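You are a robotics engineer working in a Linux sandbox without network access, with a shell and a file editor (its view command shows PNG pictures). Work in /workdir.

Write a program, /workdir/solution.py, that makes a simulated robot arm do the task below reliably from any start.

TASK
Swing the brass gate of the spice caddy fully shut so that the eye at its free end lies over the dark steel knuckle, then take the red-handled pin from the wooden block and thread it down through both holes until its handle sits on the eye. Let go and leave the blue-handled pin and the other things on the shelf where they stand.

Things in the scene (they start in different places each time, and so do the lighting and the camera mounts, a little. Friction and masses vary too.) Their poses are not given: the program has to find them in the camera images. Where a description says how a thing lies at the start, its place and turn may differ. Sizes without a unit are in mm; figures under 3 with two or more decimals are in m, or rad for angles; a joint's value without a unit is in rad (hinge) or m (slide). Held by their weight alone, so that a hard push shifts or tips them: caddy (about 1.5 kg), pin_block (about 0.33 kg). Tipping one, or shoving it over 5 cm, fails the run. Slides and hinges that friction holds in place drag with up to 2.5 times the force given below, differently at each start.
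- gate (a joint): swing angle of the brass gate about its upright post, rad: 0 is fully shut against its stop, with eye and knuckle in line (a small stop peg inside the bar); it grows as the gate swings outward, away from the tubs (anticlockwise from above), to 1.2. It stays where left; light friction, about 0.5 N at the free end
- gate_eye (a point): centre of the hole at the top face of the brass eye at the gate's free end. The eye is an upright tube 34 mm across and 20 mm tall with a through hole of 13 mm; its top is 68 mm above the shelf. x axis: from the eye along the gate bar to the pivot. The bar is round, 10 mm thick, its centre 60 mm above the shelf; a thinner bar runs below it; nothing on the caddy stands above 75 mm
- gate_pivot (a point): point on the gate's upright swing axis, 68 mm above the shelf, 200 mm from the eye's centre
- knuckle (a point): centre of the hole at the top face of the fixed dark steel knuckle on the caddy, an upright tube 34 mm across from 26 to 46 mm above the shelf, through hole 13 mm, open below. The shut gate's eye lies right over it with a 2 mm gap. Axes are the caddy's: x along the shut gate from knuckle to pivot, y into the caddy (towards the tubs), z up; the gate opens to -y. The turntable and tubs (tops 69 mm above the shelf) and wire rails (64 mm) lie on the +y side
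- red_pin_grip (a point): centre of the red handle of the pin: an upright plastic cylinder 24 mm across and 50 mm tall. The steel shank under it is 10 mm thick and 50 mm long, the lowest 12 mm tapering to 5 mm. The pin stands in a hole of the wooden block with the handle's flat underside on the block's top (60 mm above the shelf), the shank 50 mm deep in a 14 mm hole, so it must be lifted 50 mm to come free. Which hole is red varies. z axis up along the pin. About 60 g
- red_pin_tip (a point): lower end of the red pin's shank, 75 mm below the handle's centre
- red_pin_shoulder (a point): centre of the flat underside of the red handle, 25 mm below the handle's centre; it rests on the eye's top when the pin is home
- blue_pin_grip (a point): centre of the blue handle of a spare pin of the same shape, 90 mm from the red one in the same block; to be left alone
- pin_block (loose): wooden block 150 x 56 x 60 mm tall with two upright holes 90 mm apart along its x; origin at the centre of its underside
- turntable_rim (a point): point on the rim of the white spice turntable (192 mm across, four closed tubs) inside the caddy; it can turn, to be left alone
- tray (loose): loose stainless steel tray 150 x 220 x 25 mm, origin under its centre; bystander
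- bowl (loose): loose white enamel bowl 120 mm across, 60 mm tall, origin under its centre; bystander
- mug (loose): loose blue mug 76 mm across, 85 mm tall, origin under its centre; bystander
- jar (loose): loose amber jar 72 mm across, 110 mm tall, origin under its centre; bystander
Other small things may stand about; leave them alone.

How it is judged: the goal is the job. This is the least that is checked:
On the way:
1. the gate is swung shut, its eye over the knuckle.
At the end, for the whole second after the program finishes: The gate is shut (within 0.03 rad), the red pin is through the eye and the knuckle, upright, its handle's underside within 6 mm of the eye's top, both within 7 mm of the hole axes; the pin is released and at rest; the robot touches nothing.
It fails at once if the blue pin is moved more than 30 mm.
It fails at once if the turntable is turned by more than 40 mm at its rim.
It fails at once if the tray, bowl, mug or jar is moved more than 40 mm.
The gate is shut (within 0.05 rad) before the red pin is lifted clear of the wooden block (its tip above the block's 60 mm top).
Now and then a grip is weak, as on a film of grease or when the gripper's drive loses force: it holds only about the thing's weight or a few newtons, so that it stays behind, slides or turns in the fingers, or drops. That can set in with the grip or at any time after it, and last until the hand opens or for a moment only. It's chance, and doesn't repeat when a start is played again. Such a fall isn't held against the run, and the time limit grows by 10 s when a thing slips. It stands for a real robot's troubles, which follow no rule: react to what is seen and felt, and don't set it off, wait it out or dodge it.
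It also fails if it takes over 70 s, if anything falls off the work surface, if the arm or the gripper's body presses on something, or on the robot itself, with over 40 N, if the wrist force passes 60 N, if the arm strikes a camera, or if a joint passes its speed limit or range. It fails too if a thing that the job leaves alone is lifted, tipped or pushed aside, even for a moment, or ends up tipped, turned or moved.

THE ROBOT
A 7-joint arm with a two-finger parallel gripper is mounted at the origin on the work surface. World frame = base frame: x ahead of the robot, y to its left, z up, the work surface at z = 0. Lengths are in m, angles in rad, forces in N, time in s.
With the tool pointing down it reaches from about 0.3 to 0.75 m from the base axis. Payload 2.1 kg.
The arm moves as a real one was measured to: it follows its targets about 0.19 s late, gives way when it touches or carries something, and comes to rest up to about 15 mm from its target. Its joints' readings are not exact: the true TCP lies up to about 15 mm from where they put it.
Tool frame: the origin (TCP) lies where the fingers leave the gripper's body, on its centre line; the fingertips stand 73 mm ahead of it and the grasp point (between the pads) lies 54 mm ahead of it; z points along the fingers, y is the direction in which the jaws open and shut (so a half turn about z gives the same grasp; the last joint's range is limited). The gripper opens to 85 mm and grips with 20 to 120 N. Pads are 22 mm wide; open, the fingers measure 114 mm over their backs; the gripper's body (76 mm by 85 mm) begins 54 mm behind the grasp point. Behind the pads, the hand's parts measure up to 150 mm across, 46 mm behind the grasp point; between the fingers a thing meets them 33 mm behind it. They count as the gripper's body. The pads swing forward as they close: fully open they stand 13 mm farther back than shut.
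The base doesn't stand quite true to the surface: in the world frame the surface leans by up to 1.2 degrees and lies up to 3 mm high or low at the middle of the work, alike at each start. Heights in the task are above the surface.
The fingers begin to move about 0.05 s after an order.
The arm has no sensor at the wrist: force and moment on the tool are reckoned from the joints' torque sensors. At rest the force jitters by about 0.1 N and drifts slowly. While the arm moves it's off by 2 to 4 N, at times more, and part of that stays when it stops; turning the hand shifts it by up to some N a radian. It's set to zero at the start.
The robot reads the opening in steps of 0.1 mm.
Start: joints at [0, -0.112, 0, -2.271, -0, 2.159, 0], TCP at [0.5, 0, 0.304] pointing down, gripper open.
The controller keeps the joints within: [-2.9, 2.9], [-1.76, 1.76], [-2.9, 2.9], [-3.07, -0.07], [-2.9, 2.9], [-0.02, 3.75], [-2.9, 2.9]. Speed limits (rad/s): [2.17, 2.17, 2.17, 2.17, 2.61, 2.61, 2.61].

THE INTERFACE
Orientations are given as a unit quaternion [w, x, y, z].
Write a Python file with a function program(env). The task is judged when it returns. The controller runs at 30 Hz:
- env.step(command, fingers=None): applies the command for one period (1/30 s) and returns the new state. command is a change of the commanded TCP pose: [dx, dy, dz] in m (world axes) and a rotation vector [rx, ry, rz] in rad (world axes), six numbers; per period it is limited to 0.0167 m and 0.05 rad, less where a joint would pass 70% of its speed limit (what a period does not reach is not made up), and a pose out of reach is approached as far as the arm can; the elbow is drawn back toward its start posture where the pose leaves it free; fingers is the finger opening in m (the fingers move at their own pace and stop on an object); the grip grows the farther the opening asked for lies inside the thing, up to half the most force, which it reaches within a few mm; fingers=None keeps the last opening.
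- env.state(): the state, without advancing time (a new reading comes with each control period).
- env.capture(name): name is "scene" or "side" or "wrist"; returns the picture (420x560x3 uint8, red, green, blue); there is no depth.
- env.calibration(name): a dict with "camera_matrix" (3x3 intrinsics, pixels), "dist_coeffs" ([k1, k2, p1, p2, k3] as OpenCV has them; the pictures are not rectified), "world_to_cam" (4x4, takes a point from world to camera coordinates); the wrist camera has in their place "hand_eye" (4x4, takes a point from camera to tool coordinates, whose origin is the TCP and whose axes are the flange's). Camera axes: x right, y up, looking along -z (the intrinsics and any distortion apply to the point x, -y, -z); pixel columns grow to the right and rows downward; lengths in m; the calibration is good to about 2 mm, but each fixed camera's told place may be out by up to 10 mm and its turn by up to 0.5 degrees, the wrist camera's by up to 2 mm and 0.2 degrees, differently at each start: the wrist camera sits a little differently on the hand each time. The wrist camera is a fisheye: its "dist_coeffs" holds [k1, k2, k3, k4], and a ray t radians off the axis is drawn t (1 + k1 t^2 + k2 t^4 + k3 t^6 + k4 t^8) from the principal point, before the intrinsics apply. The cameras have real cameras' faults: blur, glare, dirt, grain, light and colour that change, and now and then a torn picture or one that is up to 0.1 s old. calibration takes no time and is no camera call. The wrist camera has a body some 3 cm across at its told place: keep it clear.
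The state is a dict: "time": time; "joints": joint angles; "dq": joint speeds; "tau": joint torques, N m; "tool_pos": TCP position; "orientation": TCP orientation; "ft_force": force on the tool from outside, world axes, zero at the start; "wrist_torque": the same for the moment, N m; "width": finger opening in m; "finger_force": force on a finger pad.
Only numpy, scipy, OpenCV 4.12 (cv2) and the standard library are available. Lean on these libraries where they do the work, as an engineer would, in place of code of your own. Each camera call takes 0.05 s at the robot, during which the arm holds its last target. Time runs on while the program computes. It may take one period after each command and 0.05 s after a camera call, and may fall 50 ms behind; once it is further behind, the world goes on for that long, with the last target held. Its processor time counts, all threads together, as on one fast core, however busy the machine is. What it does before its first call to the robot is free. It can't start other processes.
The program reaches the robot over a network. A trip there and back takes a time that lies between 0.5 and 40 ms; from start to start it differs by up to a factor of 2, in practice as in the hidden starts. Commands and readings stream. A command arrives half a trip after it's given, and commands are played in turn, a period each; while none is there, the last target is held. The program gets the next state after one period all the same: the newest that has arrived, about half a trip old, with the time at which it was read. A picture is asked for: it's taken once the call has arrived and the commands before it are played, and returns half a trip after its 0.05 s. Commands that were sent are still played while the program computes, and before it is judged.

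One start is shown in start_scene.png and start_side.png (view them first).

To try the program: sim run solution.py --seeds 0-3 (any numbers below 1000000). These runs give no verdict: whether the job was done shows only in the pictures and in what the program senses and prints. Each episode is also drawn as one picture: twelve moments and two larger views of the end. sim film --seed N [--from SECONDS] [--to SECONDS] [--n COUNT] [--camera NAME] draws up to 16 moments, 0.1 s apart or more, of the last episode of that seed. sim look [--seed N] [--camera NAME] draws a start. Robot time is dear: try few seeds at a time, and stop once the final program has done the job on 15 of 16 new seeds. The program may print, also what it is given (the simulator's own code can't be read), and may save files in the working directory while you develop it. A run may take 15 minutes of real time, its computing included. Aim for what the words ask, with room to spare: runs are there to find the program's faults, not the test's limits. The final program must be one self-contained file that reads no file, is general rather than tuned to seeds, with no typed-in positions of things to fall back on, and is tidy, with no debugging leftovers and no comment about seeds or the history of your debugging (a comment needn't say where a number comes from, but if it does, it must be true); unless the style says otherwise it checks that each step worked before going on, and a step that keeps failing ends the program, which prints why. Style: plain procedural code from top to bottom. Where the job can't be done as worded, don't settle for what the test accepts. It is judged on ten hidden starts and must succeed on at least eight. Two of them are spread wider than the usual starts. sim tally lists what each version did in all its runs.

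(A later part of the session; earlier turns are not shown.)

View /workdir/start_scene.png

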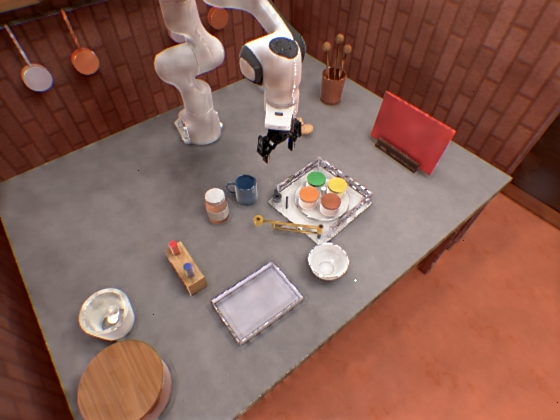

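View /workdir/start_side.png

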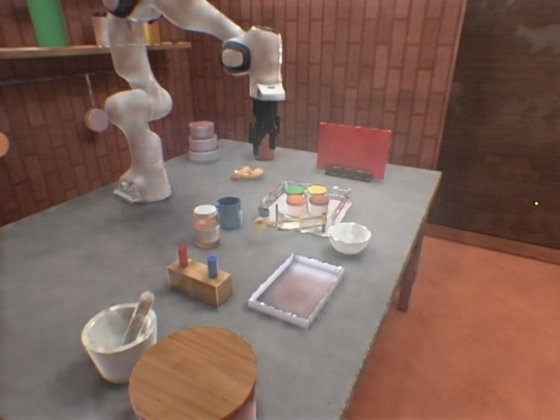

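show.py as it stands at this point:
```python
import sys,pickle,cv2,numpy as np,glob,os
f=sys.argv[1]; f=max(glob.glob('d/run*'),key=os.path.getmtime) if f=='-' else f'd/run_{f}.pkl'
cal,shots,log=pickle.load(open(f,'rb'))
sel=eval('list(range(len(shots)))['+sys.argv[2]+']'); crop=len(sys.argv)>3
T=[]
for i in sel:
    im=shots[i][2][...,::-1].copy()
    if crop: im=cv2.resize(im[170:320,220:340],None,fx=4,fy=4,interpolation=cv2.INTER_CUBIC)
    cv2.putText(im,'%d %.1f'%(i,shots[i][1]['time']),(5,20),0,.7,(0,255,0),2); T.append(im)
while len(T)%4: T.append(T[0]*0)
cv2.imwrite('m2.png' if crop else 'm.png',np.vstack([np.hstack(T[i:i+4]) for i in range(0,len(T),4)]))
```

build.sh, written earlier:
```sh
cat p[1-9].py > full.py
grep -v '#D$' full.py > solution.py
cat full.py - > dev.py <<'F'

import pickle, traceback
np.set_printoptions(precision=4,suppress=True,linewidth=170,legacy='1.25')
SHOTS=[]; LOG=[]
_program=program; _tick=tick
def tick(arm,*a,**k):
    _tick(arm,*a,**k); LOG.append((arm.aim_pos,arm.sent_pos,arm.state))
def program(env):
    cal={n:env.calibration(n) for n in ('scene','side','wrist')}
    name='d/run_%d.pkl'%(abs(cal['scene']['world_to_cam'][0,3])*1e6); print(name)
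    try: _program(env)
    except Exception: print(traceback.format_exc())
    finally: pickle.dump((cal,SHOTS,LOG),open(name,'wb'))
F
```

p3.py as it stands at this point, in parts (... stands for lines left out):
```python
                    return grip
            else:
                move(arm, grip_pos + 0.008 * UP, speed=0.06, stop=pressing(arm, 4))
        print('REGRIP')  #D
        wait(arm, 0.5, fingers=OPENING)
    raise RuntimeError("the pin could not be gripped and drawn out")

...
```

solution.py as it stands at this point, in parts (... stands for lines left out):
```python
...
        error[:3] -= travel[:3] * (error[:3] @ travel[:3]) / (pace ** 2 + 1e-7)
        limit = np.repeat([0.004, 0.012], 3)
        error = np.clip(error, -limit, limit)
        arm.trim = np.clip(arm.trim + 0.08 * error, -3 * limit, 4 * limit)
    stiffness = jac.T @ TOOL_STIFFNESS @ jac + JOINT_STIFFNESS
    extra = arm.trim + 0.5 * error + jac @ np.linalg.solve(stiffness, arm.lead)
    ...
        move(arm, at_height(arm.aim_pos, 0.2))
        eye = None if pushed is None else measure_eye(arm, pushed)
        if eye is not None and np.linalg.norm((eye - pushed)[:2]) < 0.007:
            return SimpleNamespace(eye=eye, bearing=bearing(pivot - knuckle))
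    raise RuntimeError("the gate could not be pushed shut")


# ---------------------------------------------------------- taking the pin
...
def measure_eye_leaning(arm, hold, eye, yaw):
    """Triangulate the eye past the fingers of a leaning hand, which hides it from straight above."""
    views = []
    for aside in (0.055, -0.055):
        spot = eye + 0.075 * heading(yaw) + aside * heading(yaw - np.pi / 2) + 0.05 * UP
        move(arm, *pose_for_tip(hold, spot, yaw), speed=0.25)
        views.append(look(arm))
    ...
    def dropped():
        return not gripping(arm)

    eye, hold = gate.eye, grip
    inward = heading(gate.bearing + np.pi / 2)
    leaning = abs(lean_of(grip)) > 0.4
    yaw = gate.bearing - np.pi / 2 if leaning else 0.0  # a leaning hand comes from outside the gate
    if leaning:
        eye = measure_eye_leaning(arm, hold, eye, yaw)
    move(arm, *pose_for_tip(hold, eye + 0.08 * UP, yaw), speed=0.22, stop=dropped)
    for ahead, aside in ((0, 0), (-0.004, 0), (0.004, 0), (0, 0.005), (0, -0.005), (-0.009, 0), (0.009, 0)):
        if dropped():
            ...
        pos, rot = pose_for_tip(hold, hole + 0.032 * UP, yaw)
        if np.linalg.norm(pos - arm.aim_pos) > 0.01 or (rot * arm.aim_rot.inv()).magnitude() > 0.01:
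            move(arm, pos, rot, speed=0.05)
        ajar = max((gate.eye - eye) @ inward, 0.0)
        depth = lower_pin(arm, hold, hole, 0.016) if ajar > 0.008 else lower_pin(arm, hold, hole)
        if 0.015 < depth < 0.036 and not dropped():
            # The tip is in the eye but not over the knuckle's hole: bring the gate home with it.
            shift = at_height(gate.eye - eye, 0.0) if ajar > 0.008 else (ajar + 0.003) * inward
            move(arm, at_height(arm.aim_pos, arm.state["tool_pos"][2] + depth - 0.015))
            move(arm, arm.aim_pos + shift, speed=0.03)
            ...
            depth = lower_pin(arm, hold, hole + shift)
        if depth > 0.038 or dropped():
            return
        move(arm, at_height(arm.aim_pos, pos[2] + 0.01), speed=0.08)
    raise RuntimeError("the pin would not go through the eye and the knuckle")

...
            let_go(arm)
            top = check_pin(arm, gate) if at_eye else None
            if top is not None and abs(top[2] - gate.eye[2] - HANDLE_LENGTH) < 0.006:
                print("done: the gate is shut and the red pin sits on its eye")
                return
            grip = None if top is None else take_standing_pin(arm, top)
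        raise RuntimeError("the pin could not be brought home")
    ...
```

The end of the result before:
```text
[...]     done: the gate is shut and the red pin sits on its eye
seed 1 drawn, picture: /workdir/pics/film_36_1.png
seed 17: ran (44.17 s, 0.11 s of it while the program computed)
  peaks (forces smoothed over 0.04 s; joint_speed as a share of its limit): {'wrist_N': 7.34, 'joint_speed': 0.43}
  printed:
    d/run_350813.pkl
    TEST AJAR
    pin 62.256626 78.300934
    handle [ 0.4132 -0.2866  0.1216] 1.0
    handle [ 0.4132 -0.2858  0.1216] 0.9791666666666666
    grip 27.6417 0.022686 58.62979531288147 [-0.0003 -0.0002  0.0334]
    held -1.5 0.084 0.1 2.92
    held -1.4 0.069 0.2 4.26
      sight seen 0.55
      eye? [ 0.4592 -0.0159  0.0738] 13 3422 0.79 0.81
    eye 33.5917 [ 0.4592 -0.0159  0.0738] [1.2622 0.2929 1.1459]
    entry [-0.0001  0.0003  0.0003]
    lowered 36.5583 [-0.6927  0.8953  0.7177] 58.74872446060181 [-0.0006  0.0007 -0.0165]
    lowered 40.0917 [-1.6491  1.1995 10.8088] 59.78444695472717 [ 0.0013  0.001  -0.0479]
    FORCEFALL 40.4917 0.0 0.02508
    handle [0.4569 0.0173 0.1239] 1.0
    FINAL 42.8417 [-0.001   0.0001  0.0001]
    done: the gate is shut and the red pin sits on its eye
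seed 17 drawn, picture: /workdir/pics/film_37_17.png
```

```bash
cd /workdir; python show.py 366354 -4:
```

View /workdir/m.png

View /workdir/pics/film_36_1.png

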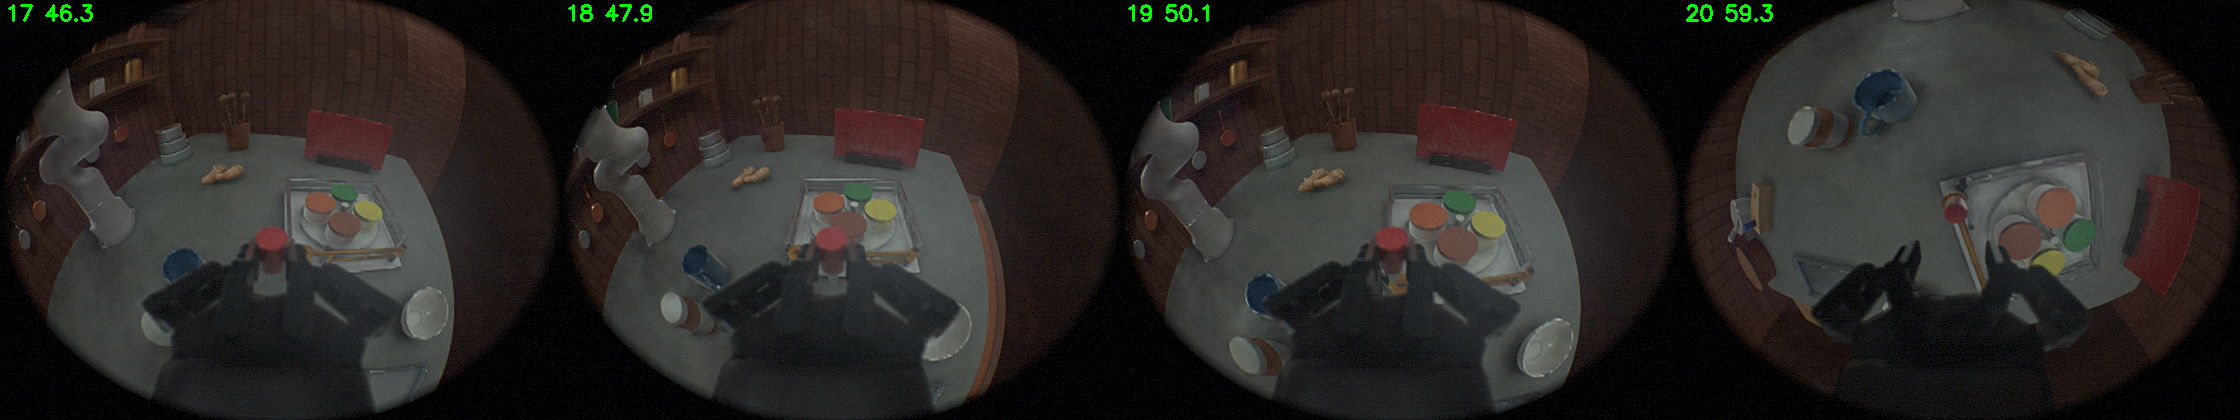

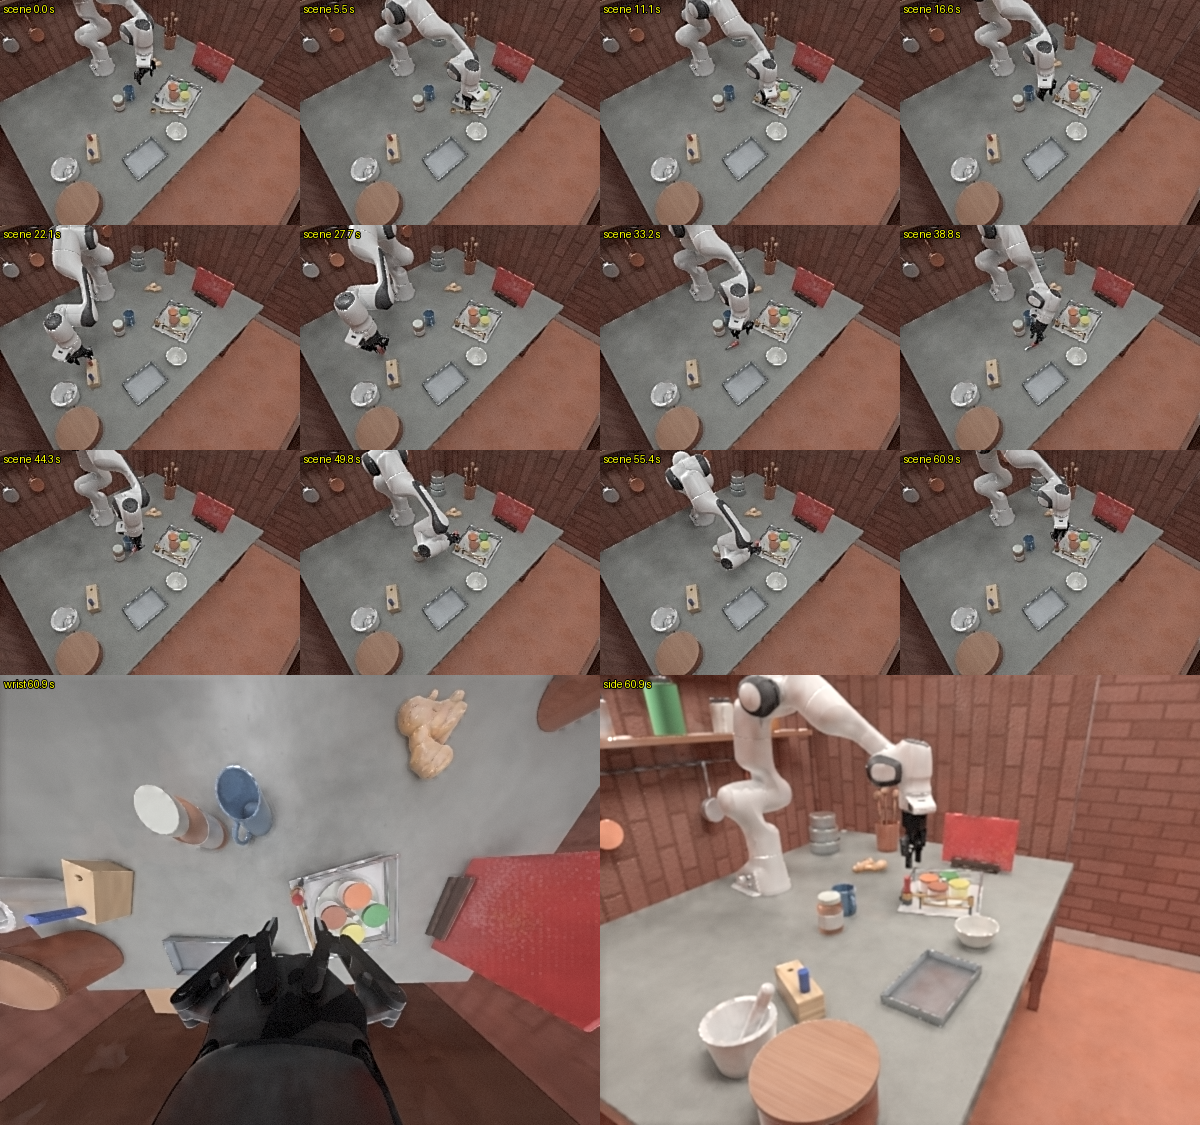

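```bash
cd /workdir; python - <<'E'
s=open('p3.py').read()
s=s.replace("for aside in (0.055, -0.055):\n        spot = eye + 0.075","for aside in (0.055, -0.07):\n        spot = eye + 0.11")
s=s.replace('''    eye, hold = gate.eye, grip
''','''    hold = grip
''').replace('''    if leaning:
        eye = measure_eye_leaning(arm, hold, eye, yaw)
''','''    eye = shut_eye = measure_eye_leaning(arm, hold, gate.eye, yaw) if leaning else gate.eye
''').replace("(gate.eye - eye) @ inward","(shut_eye - eye) @ inward").replace("at_height(gate.eye - eye, 0.0)","at_height(shut_eye - eye, 0.0)")
s=s.replace("        print('REGRIP')  #D\n","        print(\"the grip did not hold; gripping again\")\n")
s=s.replace("        move(arm, at_height(arm.aim_pos, pos[2] + 0.01), speed=0.08)","        print(f\"the pin stopped {depth * 1000:.0f} mm deep; trying again\")\n        move(arm, at_height(arm.aim_pos, pos[2] + 0.01), speed=0.08)")
s=s.replace('''                print("done: the gate is shut and the red pin sits on its eye")
''','''                off = np.round(1000 * (top - gate.eye - HANDLE_LENGTH * UP), 1)
                print(f"done: the red pin sits on the shut gate's eye (seen {off} mm from its place)")
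''')
open('p3.py','w').write(s)
s=open('p2.py').read()
s=s.replace('''bearing=bearing(pivot - knuckle))
''','''bearing=bearing(pivot - knuckle))
        print("the gate was not seen shut; trying again")
''').replace("-3 * limit, 4 * limit","-3 * limit, 3 * limit")
open('p2.py','w').write(s)
E
sh build.sh; cat solution.py; awk 'length>120' solution.py
```

```bash
cd /workdir; sed -n 300,480p solution.py; (cat dev.py; sed 's/YDROP/-.3/; s/p\[2\]>.24/p[2]>.28/' droptail.txt) > drop.py; sim run drop.py --seeds 4,5 | sed -n '/^seed.*(/,/run_/p;/TEST/,/^seed/p' | uniq
```

```text
"""Shut the spice caddy's gate and lock it with the red pin.

The eye, the knuckle and the pin's handle are cylinders of known size. They are
found by colour and measured by fitting their outlines in the wrist pictures.
Lengths are in m, angles in rad, forces in N.
"""
from types import SimpleNamespace

import cv2
import numpy as np
from scipy import ndimage
from scipy.optimize import least_squares
from scipy.spatial.transform import Rotation

cv2.setNumThreads(1)

RATE = 30
LAG_STEPS = 7
EDGE_SHRINK = 0.5        # pixels by which blur draws a round thing's outline inward
UP = np.array([0.0, 0.0, 1.0])

# The arm: its links (modified Denavit-Hartenberg a, d, alpha), a model of its stiffness,
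# and the torques, with a margin, between which friction holds each joint still.
LINKS = [(0, 0.333, 0), (0, 0, -np.pi / 2), (0, 0.316, np.pi / 2), (0.0825, 0, np.pi / 2),
         (-0.0825, 0.384, -np.pi / 2), (0, 0, np.pi / 2), (0.088, 0.2078, np.pi / 2)]
TOOL_STIFFNESS = np.diag([400.0, 400, 400, 15, 15, 15])
JOINT_STIFFNESS = np.diag([40.0, 30, 50, 25, 35, 25, 10])
FRICTION_LOW = -np.array([0.55, 0.9, 0.5, 1.7, 0.55, 0.95, 0.25])
FRICTION_HIGH = np.array([0.55, 0.65, 0.5, 0.2, 0.55, 0.25, 0.3])

FINGERTIP = 0.073
GRASP_POINT = 0.054

GATE_LENGTH = 0.200
BAR_HEIGHT = 0.060
EYE_TOP = 0.068
KNUCKLE_TOP = 0.046
TUBE_RADIUS = 0.017
TUBE_LENGTH = 0.020
BLOCK_TOP = 0.060
HANDLE_RADIUS = 0.012
HANDLE_LENGTH = 0.050
SHANK_LENGTH = 0.050
PIN_LENGTH = HANDLE_LENGTH + SHANK_LENGTH
PIN_SPACING = 0.090

PUSH_RADIUS = 0.130      # from the pivot to where the shut fingers push the bar
PUSH_OFFSET = 0.018      # from the hand's centre line to the bar's when they touch
PUSH_HEIGHT = 0.048      # of the fingertips above the shelf
PUSH_CLEARANCE = 0.013   # between fingers and bar on the way down
GRIP_DEPTH = 0.020       # from the handle's top to the grasp point
OPENING = 0.056
PICK_LEAN = 0.5          # of the hand when it picks up a lying pin


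# ---------------------------------------------------------------- geometry

def unit(v):
    return v / (np.linalg.norm(v, axis=-1, keepdims=True) + 1e-12)


def heading(angle):
    """Level unit vector(s) at the given angle from the world's x axis."""
    return np.stack([np.cos(angle), np.sin(angle), np.zeros_like(angle)], axis=-1)


def bearing(v):
    return np.arctan2(v[1], v[0])


def wrap(angle):
    return (angle + np.pi) % (2 * np.pi) - np.pi


def at_height(point, z):
    return np.array([point[0], point[1], z])


def hand_down(yaw):
    """Fingers straight down, the tool's x axis along heading(yaw)."""
    return Rotation.from_euler("xz", [np.pi, yaw])


def tool_pose(state):
    return np.array(state["tool_pos"]), Rotation.from_quat(np.roll(state["orientation"], -1))


def joint_frames(joints):
    """The 4x4 frame of each joint, z along its axis; the last one is the tool frame."""
    frames = [np.eye(4)]
    for (a, d, alpha), angle in zip(LINKS, joints):
        c, s, ca, sa = np.cos(angle), np.sin(angle), np.cos(alpha), np.sin(alpha)
        link = [[c, -s, 0, a], [s * ca, c * ca, -sa, -d * sa], [s * sa, c * sa, ca, d * ca], [0, 0, 0, 1]]
        frames.append(frames[-1] @ link)
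    return np.array(frames[1:])


def jacobian(joints):
    frames = joint_frames(joints)
    axes, origins = frames[:, :3, 2], frames[:, :3, 3]
    return np.r_[np.cross(axes, origins[-1] - origins).T, axes.T]


# ------------------------------------------------------------------ camera

def make_view(image, calibration, state):
    """A wrist picture with its lens and its camera's pose (OpenCV axes) in the world."""
    pos, rot = tool_pose(state)
    mount = calibration["hand_eye"]
    return SimpleNamespace(
        image=cv2.GaussianBlur(image.astype(np.float32), (0, 0), 0.7),
        matrix=np.array(calibration["camera_matrix"]), dist=np.array(calibration["dist_coeffs"]),
        origin=pos + rot.apply(mount[:3, 3]), axes=rot.as_matrix() @ mount[:3, :3] * [1, -1, -1],
        tool_pos=pos, tool_rot=rot)


def project(view, points):
    """Pixels of world points (an array of any shape ending in 3)."""
    local = ((points - view.origin) @ view.axes).reshape(-1, 1, 3)
    pixels = cv2.fisheye.projectPoints(local, np.zeros(3), np.zeros(3), view.matrix, view.dist)[0]
    return pixels.reshape(np.shape(points)[:-1] + (2,))


def level_grid(middle, span, cell):
    """A square grid of points in the level plane through middle."""
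    steps = np.arange(-span, span, cell)
    return middle + np.stack(np.meshgrid(steps, steps, [0.0], indexing="ij"), axis=-1)[:, :, 0]


def sample(picture, pixels):
    """Values of a picture at a 2-D array of pixel positions."""
    return cv2.remap(picture, pixels.astype(np.float32), None, cv2.INTER_LINEAR,
                     borderMode=cv2.BORDER_REPLICATE)


def brassness(image):
    return np.minimum(image[..., 0], image[..., 1]) - image[..., 2]


def darkness(image):
    return -image.mean(axis=-1)


def redness(image):
    red, green, blue = np.moveaxis(image, -1, 0)
    return np.maximum(red - green - np.maximum(green - blue, 0), 0)


def blueness(image):
    return image[..., 2] - np.maximum(image[..., 0], image[..., 1])


# -------------------------------------------------------- cylinder fitting

def outline(view, top, axis, radius, length):
    """Points on a cylinder's outline and their outward normals in the picture.

    The cylinder reaches from the centre of its top face back along its axis.
    """
    to_camera = view.origin - top
    along = to_camera @ axis
    near = unit(to_camera - along * axis)
    side = np.cross(axis, near)
    graze = np.arccos(min(1.0, radius / max(to_camera @ near, 1e-6)))
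    angles = np.linspace(-np.pi, np.pi, 48, endpoint=False)
    spokes = np.outer(np.cos(angles), near) + np.outer(np.sin(angles), side)
    points, tangents = [], []
    for depth, face_seen in ((0.0, along > 0), (length, along < -length)):
        rim = spokes[(np.abs(angles) < graze) != face_seen]
        points.append(top - depth * axis + radius * rim)
        tangents.append(np.cross(axis, rim))
    if graze > 0.5:
        depths = np.arange(0.003, length, 0.004)
        for angle in (-graze, graze):
            spoke = np.cos(angle) * near + np.sin(angle) * side
            points.append(top + radius * spoke - np.outer(depths, axis))
            tangents.append(np.tile(axis, (len(depths), 1)))
    points, tangents = np.vstack(points), np.vstack(tangents)
    pixels = project(view, points)
    normals = unit(project(view, points + 1e-4 * tangents) - pixels)[:, ::-1] * [1, -1]
    outward = pixels - project(view, top - axis * length / 2)
    return points, normals * np.sign((normals * outward).sum(axis=1))[:, None]


def find_edges(picture, pixels, normals, reach):
    """Where the picture falls most steeply along each normal, and by how much."""
    steps = np.arange(-reach, reach + 0.01, 0.2)
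    profiles = sample(picture, pixels[:, None] + steps[:, None] * normals[:, None])
    fall = -ndimage.gaussian_filter1d(profiles, 3, axis=1, order=1, mode="nearest") / 0.2
    return pixels + steps[fall.argmax(axis=1), None] * normals, fall.max(axis=1)


def best_shift(picture, pixels, normals, search):
    """The shift, of up to `search` pixels, that lays an outline best on the picture's edges."""
    shifts = np.mgrid[-search:search + 1, -search:search + 1].reshape(2, -1).T
    inside, outside = (sample(picture, shifts[:, None] + pixels + k * normals) for k in (-2.0, 1.5))
    fall = inside - outside
    return shifts[np.argmax((np.sign(fall) * np.sqrt(np.abs(fall))).mean(axis=1))]


def fit_cylinder(views, colour, top, radius, length, slack=0.01, along=UP, axis=UP, axis_slack=1e-4, search=12):
    """Refine a cylinder's pose. Returns its top, its axis and the share of the outline seen.

    slack says how far the guess may be out in the direction `along`, axis_slack how far its axis may.
    """
    pictures = [colour(view.image) for view in views]
    first_middle, first_axis = top - axis * length / 2, axis
    for stage, reach in enumerate((4, 3, 2.4)):
        matches = []
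        for view, picture in zip(views, pictures):
            points, normals = outline(view, top, axis, radius, length)
            pixels = project(view, points)
            if stage == 0:
                pixels = pixels + best_shift(picture, pixels, normals, search)
            edges, fall = find_edges(picture, pixels, normals, reach)
            weights = np.clip(fall / max(np.percentile(fall, 60), 2.5), 0, 1)
            matches.append((view, points - top, normals, edges, weights))

        def misses(x):
            turn = Rotation.from_rotvec(x[3:6])
            return np.concatenate([
                ((project(view, top + x[:3] + turn.apply(arms)) - edges) * normals).sum(axis=1) + x[6]
                for view, arms, normals, edges, _ in matches])

        def residuals(x):
            new_axis = axis + np.cross(x[3:6], axis)
            drift = top + x[:3] - new_axis * length / 2 - first_middle
            return np.r_[weights * misses(x), drift @ along / slack, (new_axis - first_axis) / axis_slack,
                         100 * x[3:6] @ axis, 3 * (x[6] + EDGE_SHRINK)]

        weights = np.concatenate([match[-1] for match in matches])
        clear = weights > 0.4
        x = np.zeros(7)
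        for _ in range(2):
            x = least_squares(residuals, x, method="lm", max_nfev=20).x
            weights = weights / np.sqrt(1 + (misses(x) / (0.2 * reach)) ** 2)
        seen = np.mean(clear & (np.abs(misses(x)) < 1.2)) * (abs(x[6]) < 2)
        top, axis = top + x[:3], Rotation.from_rotvec(x[3:6]).apply(axis)
    return top, axis, seen


def fit_tube(views, colour, top, slack=0.01):
    """Centre of the top face of the eye or the knuckle, or None if it isn't there."""
    top, _, seen = fit_cylinder(views, colour, top, TUBE_RADIUS, TUBE_LENGTH, slack)
    return top if seen > 0.38 else None


# --------------------------------------------------------- finding the gate

def ring_values(view, picture, centres, radius):
    """Values of a picture on a level circle about each centre."""
    circle = radius * heading(np.linspace(0, 2 * np.pi, 16, endpoint=False))
    return sample(picture, project(view, centres[:, None] + circle))


def find_bar(view, eye, length=0.15):
    """Bearing of the brass bar that leaves the eye, and how well it stands out."""
    picture = brassness(view.image)
    angles = np.arange(-np.pi, np.pi, 0.01)
    line = eye - (EYE_TOP - BAR_HEIGHT) * UP + heading(angles)[:, None] * np.linspace(0.025, length, 20)[:, None]
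    aside = 0.012 * heading(angles + np.pi / 2)[:, None]
    middle, left, right = (sample(picture, project(view, line + k * aside)) for k in (0, 1, -1))
    ridge = np.sort(middle - np.maximum(left, right), axis=1)[:, 2:-4].mean(axis=1)
    ridge = ndimage.gaussian_filter1d(ridge, 1.5, mode="wrap")
    return angles[ridge.argmax()], ridge.max()


def find_eye(view, middle, span):
    """Rough place of the brass ring with a bar on it, within span of middle, or None."""
    cell = 0.002
    grid = level_grid(middle, span + 0.03, cell)
    plan = sample(brassness(view.image), project(view, grid))
    distance = cell * np.hypot(*np.mgrid[-14:15, -14:15])
    ring = ((distance > 0.006) & (distance < TUBE_RADIUS)).astype(np.float32)
    likeness = cv2.matchTemplate(plan, ring, cv2.TM_CCOEFF_NORMED)
    score = np.maximum(likeness, 0) ** 2 * cv2.matchTemplate(plan, ring, cv2.TM_CCOEFF)
    peaks = (score == ndimage.maximum_filter(score, 15)) & (likeness > 0.4)
    best, best_score = None, 0.0
    for row, col in np.argwhere(peaks)[np.argsort(-score[peaks])[:4]]:
        eye = grid[row + 14, col + 14]
        ridge = find_bar(view, eye, 0.07)[1]
        if ridge > 2 and np.sqrt(ridge) * score[row, col] > best_score:
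            eye, _, seen = fit_cylinder([view], brassness, eye, TUBE_RADIUS, TUBE_LENGTH, 0.0005, search=5)
            if seen > 0.55 and seen ** 4 * np.sqrt(ridge) * score[row, col] > best_score:
                best, best_score = eye, seen ** 4 * np.sqrt(ridge) * score[row, col]
    return best


def find_knuckle(view, pivot, gate_bearing):
    """Rough place of the dark disc on a light floor that lies on the eye's arc."""
    angles, radii = np.meshgrid(gate_bearing - np.arange(0.1, 1.35, 0.01),
                                GATE_LENGTH + np.arange(-0.014, 0.015, 0.002))
    spots = pivot - (EYE_TOP - KNUCKLE_TOP) * UP - radii.reshape(-1, 1) * heading(angles.ravel())
    light = view.image.max(axis=-1)
    inside = np.percentile(ring_values(view, light, spots, 0.013), 80, axis=1)
    outside = np.percentile(ring_values(view, light, spots, 0.022), [30, 50, 70], axis=1).mean(axis=0)
    return spots[np.argmax(outside - inside)]


# ---------------------------------------------------------- finding the pin

def find_standing_pin(view, level):
    """Rough top of the red handle that stands 90 mm from a blue one, or None."""
    cell = 0.004
    grid = level_grid(at_height(view.origin, level + BLOCK_TOP), 0.32, cell)
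    layers = [project(view, grid + z * UP) for z in (0.03, 0.04, 0.05)]
    disc = cv2.getStructuringElement(cv2.MORPH_ELLIPSE, (11, 11))
    red, blue = (cv2.morphologyEx(cv2.blur(np.min([sample(picture, layer) for layer in layers], axis=0), (3, 3)),
                                  cv2.MORPH_TOPHAT, disc)
                 for picture in (redness(view.image), blueness(view.image)))
    ring = np.abs(cell * np.hypot(*np.mgrid[-25:26, -25:26]) - PIN_SPACING) < 0.006
    blue = cv2.dilate(blue, ring.astype(np.uint8))
    best = np.unravel_index(np.argmax(red * np.sqrt(blue)), red.shape)
    return grid[best] + HANDLE_LENGTH * UP if red[best] > 10 and blue[best] > 5 else None


# ------------------------------------------------------------------ motion

def connect(env):
    """The arm's working data. `aim` is the pose wanted, `sent` the pose ordered."""
    state = env.state()
    pos, rot = tool_pose(state)
    return SimpleNamespace(
        env=env, state=state, aim_pos=pos, aim_rot=rot, sent_pos=pos, sent_rot=rot,
        aims=[(pos, rot)] * LAG_STEPS, trim=np.zeros(6), lead=np.zeros(7), forces=[np.zeros(3)],
        calibration=env.calibration("wrist"))


def pose_error(pos, rot, from_pos, from_rot):
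    return np.r_[pos - from_pos, (rot * from_rot.inv()).as_rotvec()]


def tick(arm, fingers=None, servo=True):
    """One control period.

    The target is led so far that each joint's friction is overcome in the direction it
    was last meant to go. With servo, feedback takes out the error across the path.
    """
    jac = jacobian(arm.state["joints"])
    advance = np.linalg.lstsq(jac, pose_error(arm.aim_pos, arm.aim_rot, *arm.aims[-1]), rcond=0.01)[0]
    arm.lead = np.clip(arm.lead + np.clip(500 * advance, -0.5, 0.5), FRICTION_LOW, FRICTION_HIGH)
    arm.aims.append((arm.aim_pos, arm.aim_rot))
    due = arm.aims.pop(0)
    travel = pose_error(arm.aim_pos, arm.aim_rot, *due)
    error = np.zeros(6)
    pace = np.linalg.norm(travel[:3])
< truncated lines 347-599 >
    scores = []
    for centres, outward in ((tops, axes), (tops - HANDLE_LENGTH * axes, -axes)):
        facing = np.sign(((view.origin - centres) * outward).sum(axis=1))[:, None, None]
        spokes = np.sin(angles) * side - facing * np.cos(angles) * near
        pixels = project(view, centres[:, None] + HANDLE_RADIUS * spokes)
        normals = unit(np.gradient(pixels, axis=1))[..., ::-1] * [1, -1]
        away = pixels - project(view, centres - outward * HANDLE_LENGTH / 2)[:, None]
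        normals *= np.sign((normals * away).sum(axis=-1, keepdims=True))
        deep, inside, outside, beyond = (sample(view.image, pixels + k * normals) for k in (-3.5, -1, 1, 3.5))
        step = np.sqrt(np.linalg.norm(inside - outside, axis=-1)).mean(axis=1)
        red_in, red_out = (np.maximum(part[..., 0] - part[..., 1], 0).mean(axis=1) / (part.mean(axis=(1, 2)) + 20)
                           for part in (deep, beyond))
        scores.append(step * np.clip((red_in + 0.01) / (red_in + red_out + 0.04), 0, 0.6))
    return np.sqrt(scores[0] * scores[1])


def sight_held_pin(view, grip):
    """How the pin is held now, given how it was gripped: it may have slid or turned between the pads."""
    slides, turns = (part.ravel() for part in np.meshgrid(np.arange(-14, 42) * 0.001, np.arange(-20, 21) * 0.03))
    unmoved = (np.abs(slides) < 0.0035) & (np.abs(turns) < 0.07)
    odds = np.where(unmoved, 1.15, 1 - 0.4 * np.abs(turns))
    best = np.argmax(odds * end_scores(view, *slipped(grip, slides, turns)))
    slides, turns, asides = (part.ravel() for part in np.meshgrid(
        slides[best] + np.linspace(-0.0015, 0.0015, 7), turns[best] + np.linspace(-0.04, 0.04, 11),
        np.linspace(-0.003, 0.003, 13)))
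    tops, axes = slipped(grip, slides, turns)
    scores = end_scores(view, tops + np.outer(asides, [0, 1, 0]), axes)
    slide, turn, aside = np.average([slides, turns, asides], axis=1, weights=(scores / scores.max()) ** 60)
    turn -= np.clip(turn / 2, -0.03, 0.03)  # a small turn is as likely the picture's error as the pin's
    tops, axes = slipped(grip, np.array([slide]), np.array([turn]))
    return SimpleNamespace(top=tops[0] + [0, aside, 0], axis=axes[0], slide=slide)


def close_on(arm, top, axis):
    """Shut the fingers on the handle. Returns its top and axis in the tool frame, or None."""
    wait(arm, 0.5, fingers=0.0)
    pos, rot = tool_pose(arm.state)
    if not gripping(arm):
        return None
    return SimpleNamespace(top=rot.inv().apply(top - pos) * [1, 0, 1], axis=unit(rot.inv().apply(axis) * [1, 0, 1]))


def take_standing_pin(arm, top):
    """Grip the upright pin from above and draw it out. Returns the grip, or None if the pin is gone."""
    for _ in range(4):
        move(arm, top + (GRASP_POINT + 0.014) * UP, speed=0.08)
        top = fit_handle_top([look(arm)], top, 0.0005)
        if top is None:
            return None
        grip_pos = top + (GRASP_POINT - GRIP_DEPTH) * UP
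        if not move(arm, grip_pos, speed=0.05, stop=pressing(arm, 7)):
            continue
        settle(arm)
        grip = close_on(arm, top, UP)
        if grip is not None:
            # Half way out the shank is still in its hole: a weakly held pin is set back from there.
            move(arm, grip_pos + 0.026 * UP, speed=0.05)
            view = look(arm)
            if gripping(arm) and arm.state["finger_force"] > 15 and sight_held_pin(view, grip).slide < 0.008:
                move(arm, grip_pos + (PIN_LENGTH + 0.045) * UP, speed=0.11)
                if gripping(arm):
                    return grip
            else:
                move(arm, grip_pos + 0.008 * UP, speed=0.06, stop=pressing(arm, 4))
        print("the grip did not hold; gripping again")
        wait(arm, 0.5, fingers=OPENING)
    raise RuntimeError("the pin could not be gripped and drawn out")


def find_fallen_pin(view, level):
    """Top and axis of the red handle where it lies, either way round, or None."""
    cell = 0.004
    grid = level_grid(at_height(view.origin, level + HANDLE_RADIUS), 0.4, cell)
    plan = cv2.blur(sample(redness(view.image), project(view, grid)), (3, 3))
    plan = cv2.morphologyEx(plan, cv2.MORPH_TOPHAT, cv2.getStructuringElement(cv2.MORPH_ELLIPSE, (11, 11)))
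    score = cv2.GaussianBlur(plan, (0, 0), 2)
    reach = np.linalg.norm(grid[..., :2], axis=-1)
    peaks = (score == ndimage.maximum_filter(score, 15)) & (score > 6) & (reach > 0.3) & (reach < 0.78)
    for row, col in np.argwhere(peaks)[np.argsort(-score[peaks])[:3]]:
        labels = ndimage.label(score > 0.5 * score[row, col])[0]
        blob = grid[labels == labels[row, col]]
        axis = np.linalg.svd(blob - blob.mean(axis=0), full_matrices=False)[2][0]
        top, axis, seen = fit_cylinder([view], redness, blob.mean(axis=0) + axis * HANDLE_LENGTH / 2,
                                       HANDLE_RADIUS, HANDLE_LENGTH, 0.003, axis=axis, axis_slack=0.05)
        if seen > 0.55:
            return top, axis
    return None


def shank_contrast(view, start, direction):
    """How much a strip like the shank, leaving start in this direction, differs from its two sides."""
    line = start + np.outer(np.linspace(0.012, 0.042, 12), direction)
    aside = unit(np.cross(direction, view.origin - start))
    strips = sample(view.image, project(view, line + np.linspace(-0.014, 0.014, 15)[:, None, None] * aside))
    return np.linalg.norm(np.diff(np.median(strips, axis=1), axis=0)[2:-2], axis=-1).sum()


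def measure_fallen_pin(arm, top, axis):
    """Triangulate the lying handle and see at which end its shank is. Returns top and axis, or None."""
    middle = top - axis * HANDLE_LENGTH / 2
    yaw = bearing(middle)
    views = []
    for aside in (0.05, -0.05):
        spot = middle - 0.03 * heading(yaw) + aside * heading(yaw + np.pi / 2)
        move(arm, camera_over(arm, spot, yaw, 0.23), hand_down(yaw))
        views.append(look(arm))
    top, axis, seen = fit_cylinder(views, redness, top, HANDLE_RADIUS, HANDLE_LENGTH, 0.02,
                                   axis=axis, axis_slack=0.1, search=20)
    bottom = top - axis * HANDLE_LENGTH
    votes = sum(shank_contrast(view, bottom, -axis) - shank_contrast(view, top, axis) for view in views)
    if seen < 0.45:
        return None
    return (top, axis) if votes > 0 else (bottom, -axis)


def take_fallen_pin(arm, top, axis):
    """Pick up the lying pin with the hand leaning back, so that it can be turned upright. Returns the grip or None."""
    spot = top - GRIP_DEPTH * axis
    yaw = bearing(spot) + np.clip(wrap(bearing(-axis) - bearing(spot)), -2.65, 2.65)
    rot = hand_down(yaw) * Rotation.from_euler("y", PICK_LEAN)
    grip_pos = spot - rot.apply([0, 0, FINGERTIP - 0.008])
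    move(arm, at_height(grip_pos, 0.23), rot, fingers=0.044)
    clear = move(arm, grip_pos + 0.045 * UP, speed=0.07, stop=pressing(arm, 5))
    if clear:
        closer, _, seen = fit_cylinder([look(arm)], redness, top, HANDLE_RADIUS, HANDLE_LENGTH, 0.001,
                                       axis=axis, axis_slack=0.01)
        if seen > 0.45:
            grip_pos, top = grip_pos + closer - top, closer
        move(arm, grip_pos - 0.002 * UP, speed=0.04, stop=pressing(arm, 5))
        wait(arm, 0.3)
        clear = arm.state["tool_pos"][2] < grip_pos[2] + 0.009
    grip = close_on(arm, top, axis) if clear else None
    if grip is None:
        wait(arm, 0.3, fingers=0.044)
    move(arm, at_height(arm.aim_pos, 0.26), speed=0.15)
    if not clear:
        raise RuntimeError("the fallen pin lies where the hand cannot get down to it")
    if grip is None or not gripping(arm):
        move(arm, arm.aim_pos, hand_down(bearing(spot)))
        return None
    if yaw > 0.5:  # unwind the wrist the way it came
        move(arm, arm.aim_pos, hand_down(0.5))
    return grip


def retake_pin(arm, level, stand):
    """Pick up a pin that left the hand, from its stand in the block or where it lies. Returns the grip or None."""
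    for spot in ([0.6, -0.1, 0.33], [0.55, -0.35, 0.33], [0.6, 0.15, 0.33], [0.7, -0.1, 0.28]):
        move(arm, np.array(spot), hand_down(0.0), fingers=OPENING)
        view = look(arm)
        top = find_standing_pin(view, level)
        if top is not None and np.linalg.norm((top - stand)[:2]) < 0.03:
            top = measure_standing_pin(arm, stand)
            if top is not None and np.linalg.norm(top - stand) < 0.02:
                return take_standing_pin(arm, top)
        pin = find_fallen_pin(view, level)
        pin = None if pin is None else measure_fallen_pin(arm, *pin)
        if pin is not None:
            return take_fallen_pin(arm, *pin)
    raise RuntimeError("the pin left the hand and was not found within reach")


# -------------------------------------------------------- threading the pin

def lean_of(hold):
    """How far the hand must lean to hold the pin upright."""
    return np.arctan2(hold.axis[0], -hold.axis[2])


def pose_for_tip(hold, tip, yaw):
    """TCP pose that holds the pin upright with its tip at the given point."""
    lean = lean_of(hold)
    rot = hand_down(yaw) * Rotation.from_euler("y", lean if abs(lean) > 0.06 else 0.0)
    return tip - rot.apply(hold.top - PIN_LENGTH * hold.axis), rot


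def tip_position(arm, hold):
    pos, rot = tool_pose(arm.state)
    return pos + rot.apply(hold.top - PIN_LENGTH * hold.axis)


def lower_pin(arm, hold, hole, deepest=SHANK_LENGTH + 0.008):
    """Lower the tip into a hole until something stops it. Returns its depth."""
    over_hole = hole - arm.aim_rot.apply(hold.top - PIN_LENGTH * hold.axis)
    blocked = pressing(arm, 6)
    for _ in range(8 * RATE):
        miss = tip_position(arm, hold) - hole
        if blocked() or not gripping(arm) or miss[2] < -deepest:
            break
        wide = 0.001 < miss[2] < 0.012 and np.linalg.norm(miss[:2]) > 0.0015
        across = at_height(over_hole - arm.aim_pos, 0.0)
        arm.aim_pos = arm.aim_pos + np.clip(0.25 * across, -0.001, 0.001) - (0.008 if wide else 0.028) / RATE * UP
        tick(arm, servo=miss[2] > -0.03)
    return -miss[2]


def measure_eye_leaning(arm, hold, eye, yaw):
    """Triangulate the eye past the fingers of a leaning hand, which hides it from straight above."""
    views = []
    for aside in (0.055, -0.07):
        spot = eye + 0.11 * heading(yaw) + aside * heading(yaw - np.pi / 2) + 0.05 * UP
        move(arm, *pose_for_tip(hold, spot, yaw), speed=0.25)
        views.append(look(arm))
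    top, _, seen = fit_cylinder(views, brassness, eye, TUBE_RADIUS, TUBE_LENGTH, search=18)
    return top if seen > 0.45 else eye


def thread_pin(arm, grip, gate):
    """Carry the pin to the eye and lower it through. Ends when it is down or no longer in the hand."""
    def dropped():
        return not gripping(arm)

    hold = grip
    inward = heading(gate.bearing + np.pi / 2)
    leaning = abs(lean_of(grip)) > 0.4
    yaw = gate.bearing - np.pi / 2 if leaning else 0.0  # a leaning hand comes from outside the gate
    eye = shut_eye = measure_eye_leaning(arm, hold, gate.eye, yaw) if leaning else gate.eye
    move(arm, *pose_for_tip(hold, eye + 0.08 * UP, yaw), speed=0.22, stop=dropped)
    for ahead, aside in ((0, 0), (-0.004, 0), (0.004, 0), (0, 0.005), (0, -0.005), (-0.009, 0), (0.009, 0)):
        if dropped():
            return
        move(arm, *pose_for_tip(hold, eye + 0.032 * UP, yaw), speed=0.08, stop=pressing(arm, 6))
        view = look(arm)
        if dropped():
            return
        hold = sight_held_pin(view, grip)
        seen = None if leaning else sight_eye(view, eye)
        eye = eye if seen is None else seen
        hole = eye + ahead * heading(yaw) + aside * heading(yaw + np.pi / 2)
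        pos, rot = pose_for_tip(hold, hole + 0.032 * UP, yaw)
        if np.linalg.norm(pos - arm.aim_pos) > 0.01 or (rot * arm.aim_rot.inv()).magnitude() > 0.01:
            move(arm, pos, rot, speed=0.05)
        ajar = max((shut_eye - eye) @ inward, 0.0)
        depth = lower_pin(arm, hold, hole, 0.016) if ajar > 0.008 else lower_pin(arm, hold, hole)
        if 0.015 < depth < 0.036 and not dropped():
            # The tip is in the eye but not over the knuckle's hole: bring the gate home with it.
            shift = at_height(shut_eye - eye, 0.0) if ajar > 0.008 else (ajar + 0.003) * inward
            move(arm, at_height(arm.aim_pos, arm.state["tool_pos"][2] + depth - 0.015))
            move(arm, arm.aim_pos + shift, speed=0.03)
            settle(arm)
            eye = eye + shift
            depth = lower_pin(arm, hold, hole + shift)
        if depth > 0.038 or dropped():
            return
        print(f"the pin stopped {depth * 1000:.0f} mm deep; trying again")
        move(arm, at_height(arm.aim_pos, pos[2] + 0.01), speed=0.08)
    raise RuntimeError("the pin would not go through the eye and the knuckle")


def let_go(arm):
    """Stop pressing, open the fingers and draw the hand back clear of the pin."""
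    move(arm, at_height(arm.aim_pos, arm.state["tool_pos"][2] - 0.002), servo=False)
    wait(arm, 0.4, fingers=OPENING)
    move(arm, arm.aim_pos - arm.aim_rot.apply([0, 0, 0.07]), speed=0.12)


def check_pin(arm, gate):
    """Look at the shut gate's eye from above. Returns the top of a handle that stands in it, or None."""
    home = gate.eye + HANDLE_LENGTH * UP
    height = home[2] + FINGERTIP + 0.04
    if arm.aim_pos[2] < height - 0.03:
        move(arm, at_height(arm.aim_pos, height))
    views = []
    for ahead in (0.02, 0.1):
        move(arm, at_height(home + [ahead, 0, 0], height), hand_down(0.0))
        views.append(look(arm))
        top = fit_handle_top(views, home, 0.02)
        if top is not None and np.linalg.norm(top - home) < 0.005:
            break
    return top if top is not None and np.linalg.norm((top - home)[:2]) < 0.012 else None


# ------------------------------------------------------------------ the job

def program(env):
    arm = connect(env)
    try:
        gate = shut_gate(arm)
        level = gate.eye[2] - EYE_TOP
        stand = survey_block(arm, level)
        grip = take_standing_pin(arm, stand)
        for _ in range(3):
            if grip is None:
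                print("the pin has left the hand; looking for it")
                grip = retake_pin(arm, level, stand)
            if grip is None:
                continue
            thread_pin(arm, grip, gate)
            at_eye = np.linalg.norm((tip_position(arm, grip) - gate.eye)[:2]) < 0.03
            let_go(arm)
            top = check_pin(arm, gate) if at_eye else None
            if top is not None and abs(top[2] - gate.eye[2] - HANDLE_LENGTH) < 0.006:
                off = np.round(1000 * (top - gate.eye - HANDLE_LENGTH * UP), 1)
                print(f"done: the red pin sits on the shut gate's eye (seen {off} mm from its place)")
                return
            grip = None if top is None else take_standing_pin(arm, top)
        raise RuntimeError("the pin could not be brought home")
    except RuntimeError as error:
        print("stopped:", error)
```

```text
# ---------------------------------------------------------- finding the pin

def find_standing_pin(view, level):
    """Rough top of the red handle that stands 90 mm from a blue one, or None."""
    cell = 0.004
    grid = level_grid(at_height(view.origin, level + BLOCK_TOP), 0.32, cell)
    layers = [project(view, grid + z * UP) for z in (0.03, 0.04, 0.05)]
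    disc = cv2.getStructuringElement(cv2.MORPH_ELLIPSE, (11, 11))
    red, blue = (cv2.morphologyEx(cv2.blur(np.min([sample(picture, layer) for layer in layers], axis=0), (3, 3)),
                                  cv2.MORPH_TOPHAT, disc)
                 for picture in (redness(view.image), blueness(view.image)))
    ring = np.abs(cell * np.hypot(*np.mgrid[-25:26, -25:26]) - PIN_SPACING) < 0.006
    blue = cv2.dilate(blue, ring.astype(np.uint8))
    best = np.unravel_index(np.argmax(red * np.sqrt(blue)), red.shape)
    return grid[best] + HANDLE_LENGTH * UP if red[best] > 10 and blue[best] > 5 else None


# ------------------------------------------------------------------ motion

def connect(env):
    """The arm's working data. `aim` is the pose wanted, `sent` the pose ordered."""
    state = env.state()
    pos, rot = tool_pose(state)
    return SimpleNamespace(
        env=env, state=state, aim_pos=pos, aim_rot=rot, sent_pos=pos, sent_rot=rot,
        aims=[(pos, rot)] * LAG_STEPS, trim=np.zeros(6), lead=np.zeros(7), forces=[np.zeros(3)],
        calibration=env.calibration("wrist"))


def pose_error(pos, rot, from_pos, from_rot):
    return np.r_[pos - from_pos, (rot * from_rot.inv()).as_rotvec()]


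def tick(arm, fingers=None, servo=True):
    """One control period.

    The target is led so far that each joint's friction is overcome in the direction it
    was last meant to go. With servo, feedback takes out the error across the path.
    """
    jac = jacobian(arm.state["joints"])
    advance = np.linalg.lstsq(jac, pose_error(arm.aim_pos, arm.aim_rot, *arm.aims[-1]), rcond=0.01)[0]
    arm.lead = np.clip(arm.lead + np.clip(500 * advance, -0.5, 0.5), FRICTION_LOW, FRICTION_HIGH)
    arm.aims.append((arm.aim_pos, arm.aim_rot))
    due = arm.aims.pop(0)
    travel = pose_error(arm.aim_pos, arm.aim_rot, *due)
    error = np.zeros(6)
    pace = np.linalg.norm(travel[:3])
    if pace > 0.025 or np.linalg.norm(travel[3:]) > 0.03:
        arm.trim *= 0.93
    elif servo:
        error = pose_error(*due, *tool_pose(arm.state))
        error[:3] -= travel[:3] * (error[:3] @ travel[:3]) / (pace ** 2 + 1e-7)
        limit = np.repeat([0.004, 0.012], 3)
        error = np.clip(error, -limit, limit)
        arm.trim = np.clip(arm.trim + 0.08 * error, -3 * limit, 3 * limit)
    stiffness = jac.T @ TOOL_STIFFNESS @ jac + JOINT_STIFFNESS
    extra = arm.trim + 0.5 * error + jac @ np.linalg.solve(stiffness, arm.lead)
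    step = pose_error(arm.aim_pos + extra[:3], Rotation.from_rotvec(extra[3:]) * arm.aim_rot,
                      arm.sent_pos, arm.sent_rot)
    step /= max(1.0, np.linalg.norm(step[:3]) / 0.016, np.linalg.norm(step[3:]) / 0.048)
    arm.state = arm.env.step(step, fingers)
    arm.sent_pos, arm.sent_rot = arm.sent_pos + step[:3], Rotation.from_rotvec(step[3:]) * arm.sent_rot
    arm.forces = arm.forces[-15:] + [np.array(arm.state["ft_force"])]


def force(arm, periods=4):
    return np.mean(arm.forces[-periods:], axis=0)


def wait(arm, seconds, fingers=None, servo=False):
    for _ in range(round(seconds * RATE)):
        tick(arm, fingers, servo)


def move(arm, pos, rot=None, speed=0.3, fingers=None, servo=True, stop=None):
    """Move the TCP smoothly along a line. Returns False if stop() ended the move early."""
    from_pos, from_rot = arm.aim_pos, arm.aim_rot
    turn = np.zeros(3) if rot is None else (rot * from_rot.inv()).as_rotvec()
    seconds = 0.3 + max(np.linalg.norm(pos - from_pos) / speed, np.linalg.norm(turn) / 0.85)
    for u in np.linspace(0, 1, round(seconds * RATE) + 1)[1:]:
        share = u * u * (3 - 2 * u)
        arm.aim_pos = from_pos + share * (pos - from_pos)
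        arm.aim_rot = Rotation.from_rotvec(share * turn) * from_rot
        tick(arm, fingers, servo)
        if stop is not None and stop():
            return False
    return True


def pressing(arm, limit):
    """A stop condition: the hand is pushed up by more than limit, compared with now."""
    free = force(arm, 8)[2]
    return lambda: force(arm, 3)[2] - free > limit


def settle(arm, tolerance=0.002, seconds=0.9):
    """Servo until the TCP is where it is wanted."""
    for period in range(round(seconds * RATE)):
        tick(arm)
        if period >= LAG_STEPS and np.linalg.norm(arm.state["tool_pos"] - arm.aim_pos) < tolerance:
            break


def look(arm):
    """Let the hand come to rest, then take the median of three wrist pictures."""
    still = 0
    for _ in range(RATE):
        before = tool_pose(arm.state)
        tick(arm, servo=False)
        creep = pose_error(*tool_pose(arm.state), *before)
        still = still + 1 if np.linalg.norm(creep[:3]) + 0.15 * np.linalg.norm(creep[3:]) < 3.5e-4 else 0
        if still >= 3:
            break
    a, b, c = (arm.env.capture("wrist") for _ in range(3))
    median = np.maximum(np.minimum(a, b), np.minimum(np.maximum(a, b), c))
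    view = make_view(median, arm.calibration, arm.state)
    tick(arm, servo=False)
    return view


# -------------------------------------------------------------------- gate

def camera_over(arm, point, yaw, tcp_height):
    """TCP position that puts the wrist camera straight above a point."""
    offset = hand_down(yaw).apply(arm.calibration["hand_eye"][:3, 3])
    return at_height(point - offset, tcp_height)


def survey_gate(arm):
    """Find the gate from above. Returns the tops of eye, knuckle and pivot."""
    for spot in ([0.6, 0.0, 0.3], [0.66, -0.12, 0.27], [0.64, 0.15, 0.27], [0.5, 0.0, 0.3]):
        move(arm, np.array(spot), hand_down(0.0), fingers=0.0)
        view = look(arm)
        eye = find_eye(view, at_height(view.origin, EYE_TOP), 0.27)
        if eye is None:
            continue
        along = find_bar(view, eye)[0]
        middle = eye + 0.04 * heading(along)
        views = []
        for aside in (0.11, 0.0):
            spot = middle + aside * heading(along + np.pi / 2)
            move(arm, camera_over(arm, spot, along, 0.225), hand_down(along), fingers=0.0)
            views.append(look(arm))
        eye = fit_tube(views, brassness, eye)
        if eye is None:
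            continue
        along = find_bar(views[1], eye, 0.13)[0]
        pivot = eye + GATE_LENGTH * heading(along)
        knuckle = fit_tube(views, darkness, find_knuckle(views[0], pivot, along), 0.002)
        if knuckle is not None and abs(np.linalg.norm((pivot - knuckle)[:2]) - GATE_LENGTH) < 0.012:
            return eye, knuckle, at_height(pivot, (eye[2] + knuckle[2] + EYE_TOP - KNUCKLE_TOP) / 2)
    raise RuntimeError("the gate's eye and the knuckle could not be found")


def pusher_position(pivot, angle, clearance=0.0):
    """TCP position at which the shut fingers lie beside the bar of a gate with this bearing."""
    beside = pivot - PUSH_RADIUS * heading(angle) - (PUSH_OFFSET + clearance) * heading(angle + np.pi / 2)
    return beside + (FINGERTIP + PUSH_HEIGHT - EYE_TOP) * UP


def sweep(arm, pivot, start, end):
    """Push the gate round its pivot from one bearing to another."""
    free = force(arm, 8)
    for u in np.linspace(0, 1, round((0.6 + abs(start - end) / 0.5) * RATE))[1:]:
        share = u * u * (3 - 2 * u)
        angle = start + share * (end - start)
        arm.aim_pos = pusher_position(pivot, angle, PUSH_CLEARANCE * (1 - share))
        arm.aim_rot = hand_down(angle)
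        tick(arm)
        if np.linalg.norm(force(arm) - free) > 10:
            return False
    return True


def nudge(arm, direction, distance):
    """Creep in a direction until the hand has gone the distance or feels a firm stop."""
    goal = arm.state["tool_pos"] @ direction + distance
    free = force(arm, 8)
    for _ in range(3 * RATE):
        left = goal - arm.state["tool_pos"] @ direction
        if left < 0 or (free - force(arm)) @ direction > 4:
seed 4: ran (65.39 s, 0.12 s of it while the program computed)
  peaks (forces smoothed over 0.04 s; joint_speed as a share of its limit): {'wrist_N': 6.4, 'joint_speed': 0.66}
  printed:
    d/run_297984.pkl
    TEST DROP 28.3833 [ 0.502  -0.2969  0.2941]
    FORCEFALL 28.4833 0.0 0.02508
    the pin has left the hand; looking for it
    pin 89.74429 4.6500897
    fallen? 67.373535 [ 0.5135 -0.1725  0.0152] [-0.078  -0.9968 -0.0166] 1.0
    fallen 34.9 [ 0.5121 -0.1705  0.0172] [-0.0549 -0.9983 -0.0178] 0.9861111111111112 [(13.472508, 259.62595), (12.8201065, 200.6753)]
    closer [ 0.5142 -0.1161  0.0182] 0.9722222222222222
    down [-0.0023  0.0005  0.0002] [2.1191 5.9512 0.3047]
    grip 41.6 0.021888 61.61412279121578 [-0.018  0.002  0.057]
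    leaning eye [0.4873 0.0331 0.0641] [0.4968 0.0346 0.0716] 0.9482758620689655
    held -0.9 0.001 0.3 4.71
    eye 50.5083 None [2.4095 2.2154 1.0693]
    lowered 52.675 [2.4823 2.1222 7.1807] 61.103729009628296 [0.0022 0.0011 0.0017]
    the pin stopped -2 mm deep; trying again
    held -0.8 0.01 0.5 4.64
    eye 54.675 None [2.1903 2.785  1.1124]
    entry [0.0021 0.0001 0.0008]
    entry [0.0021 0.0001 0.0005]
    entry [0.0021 0.0002 0.0002]
    lowered 58.5417 [1.503  2.417  8.5072] 61.19413375854492 [ 0.001   0.0008 -0.0477]
    FORCEFALL 58.975 0.06458384566940367 0.024282
    handle [0.4951 0.0356 0.1189] 1.0
    FINAL 64.0083 [-0.0017  0.001  -0.0027]
    done: the red pin sits on the shut gate's eye (seen [-1.7  1.  -2.7] mm from its place)
seed 5: ran (40.82 s, 0.13 s of it while the program computed)
  peaks (forces smoothed over 0.04 s; joint_speed as a share of its limit): {'wrist_N': 7.94, 'joint_speed': 0.41}
  printed:
    d/run_339969.pkl
```

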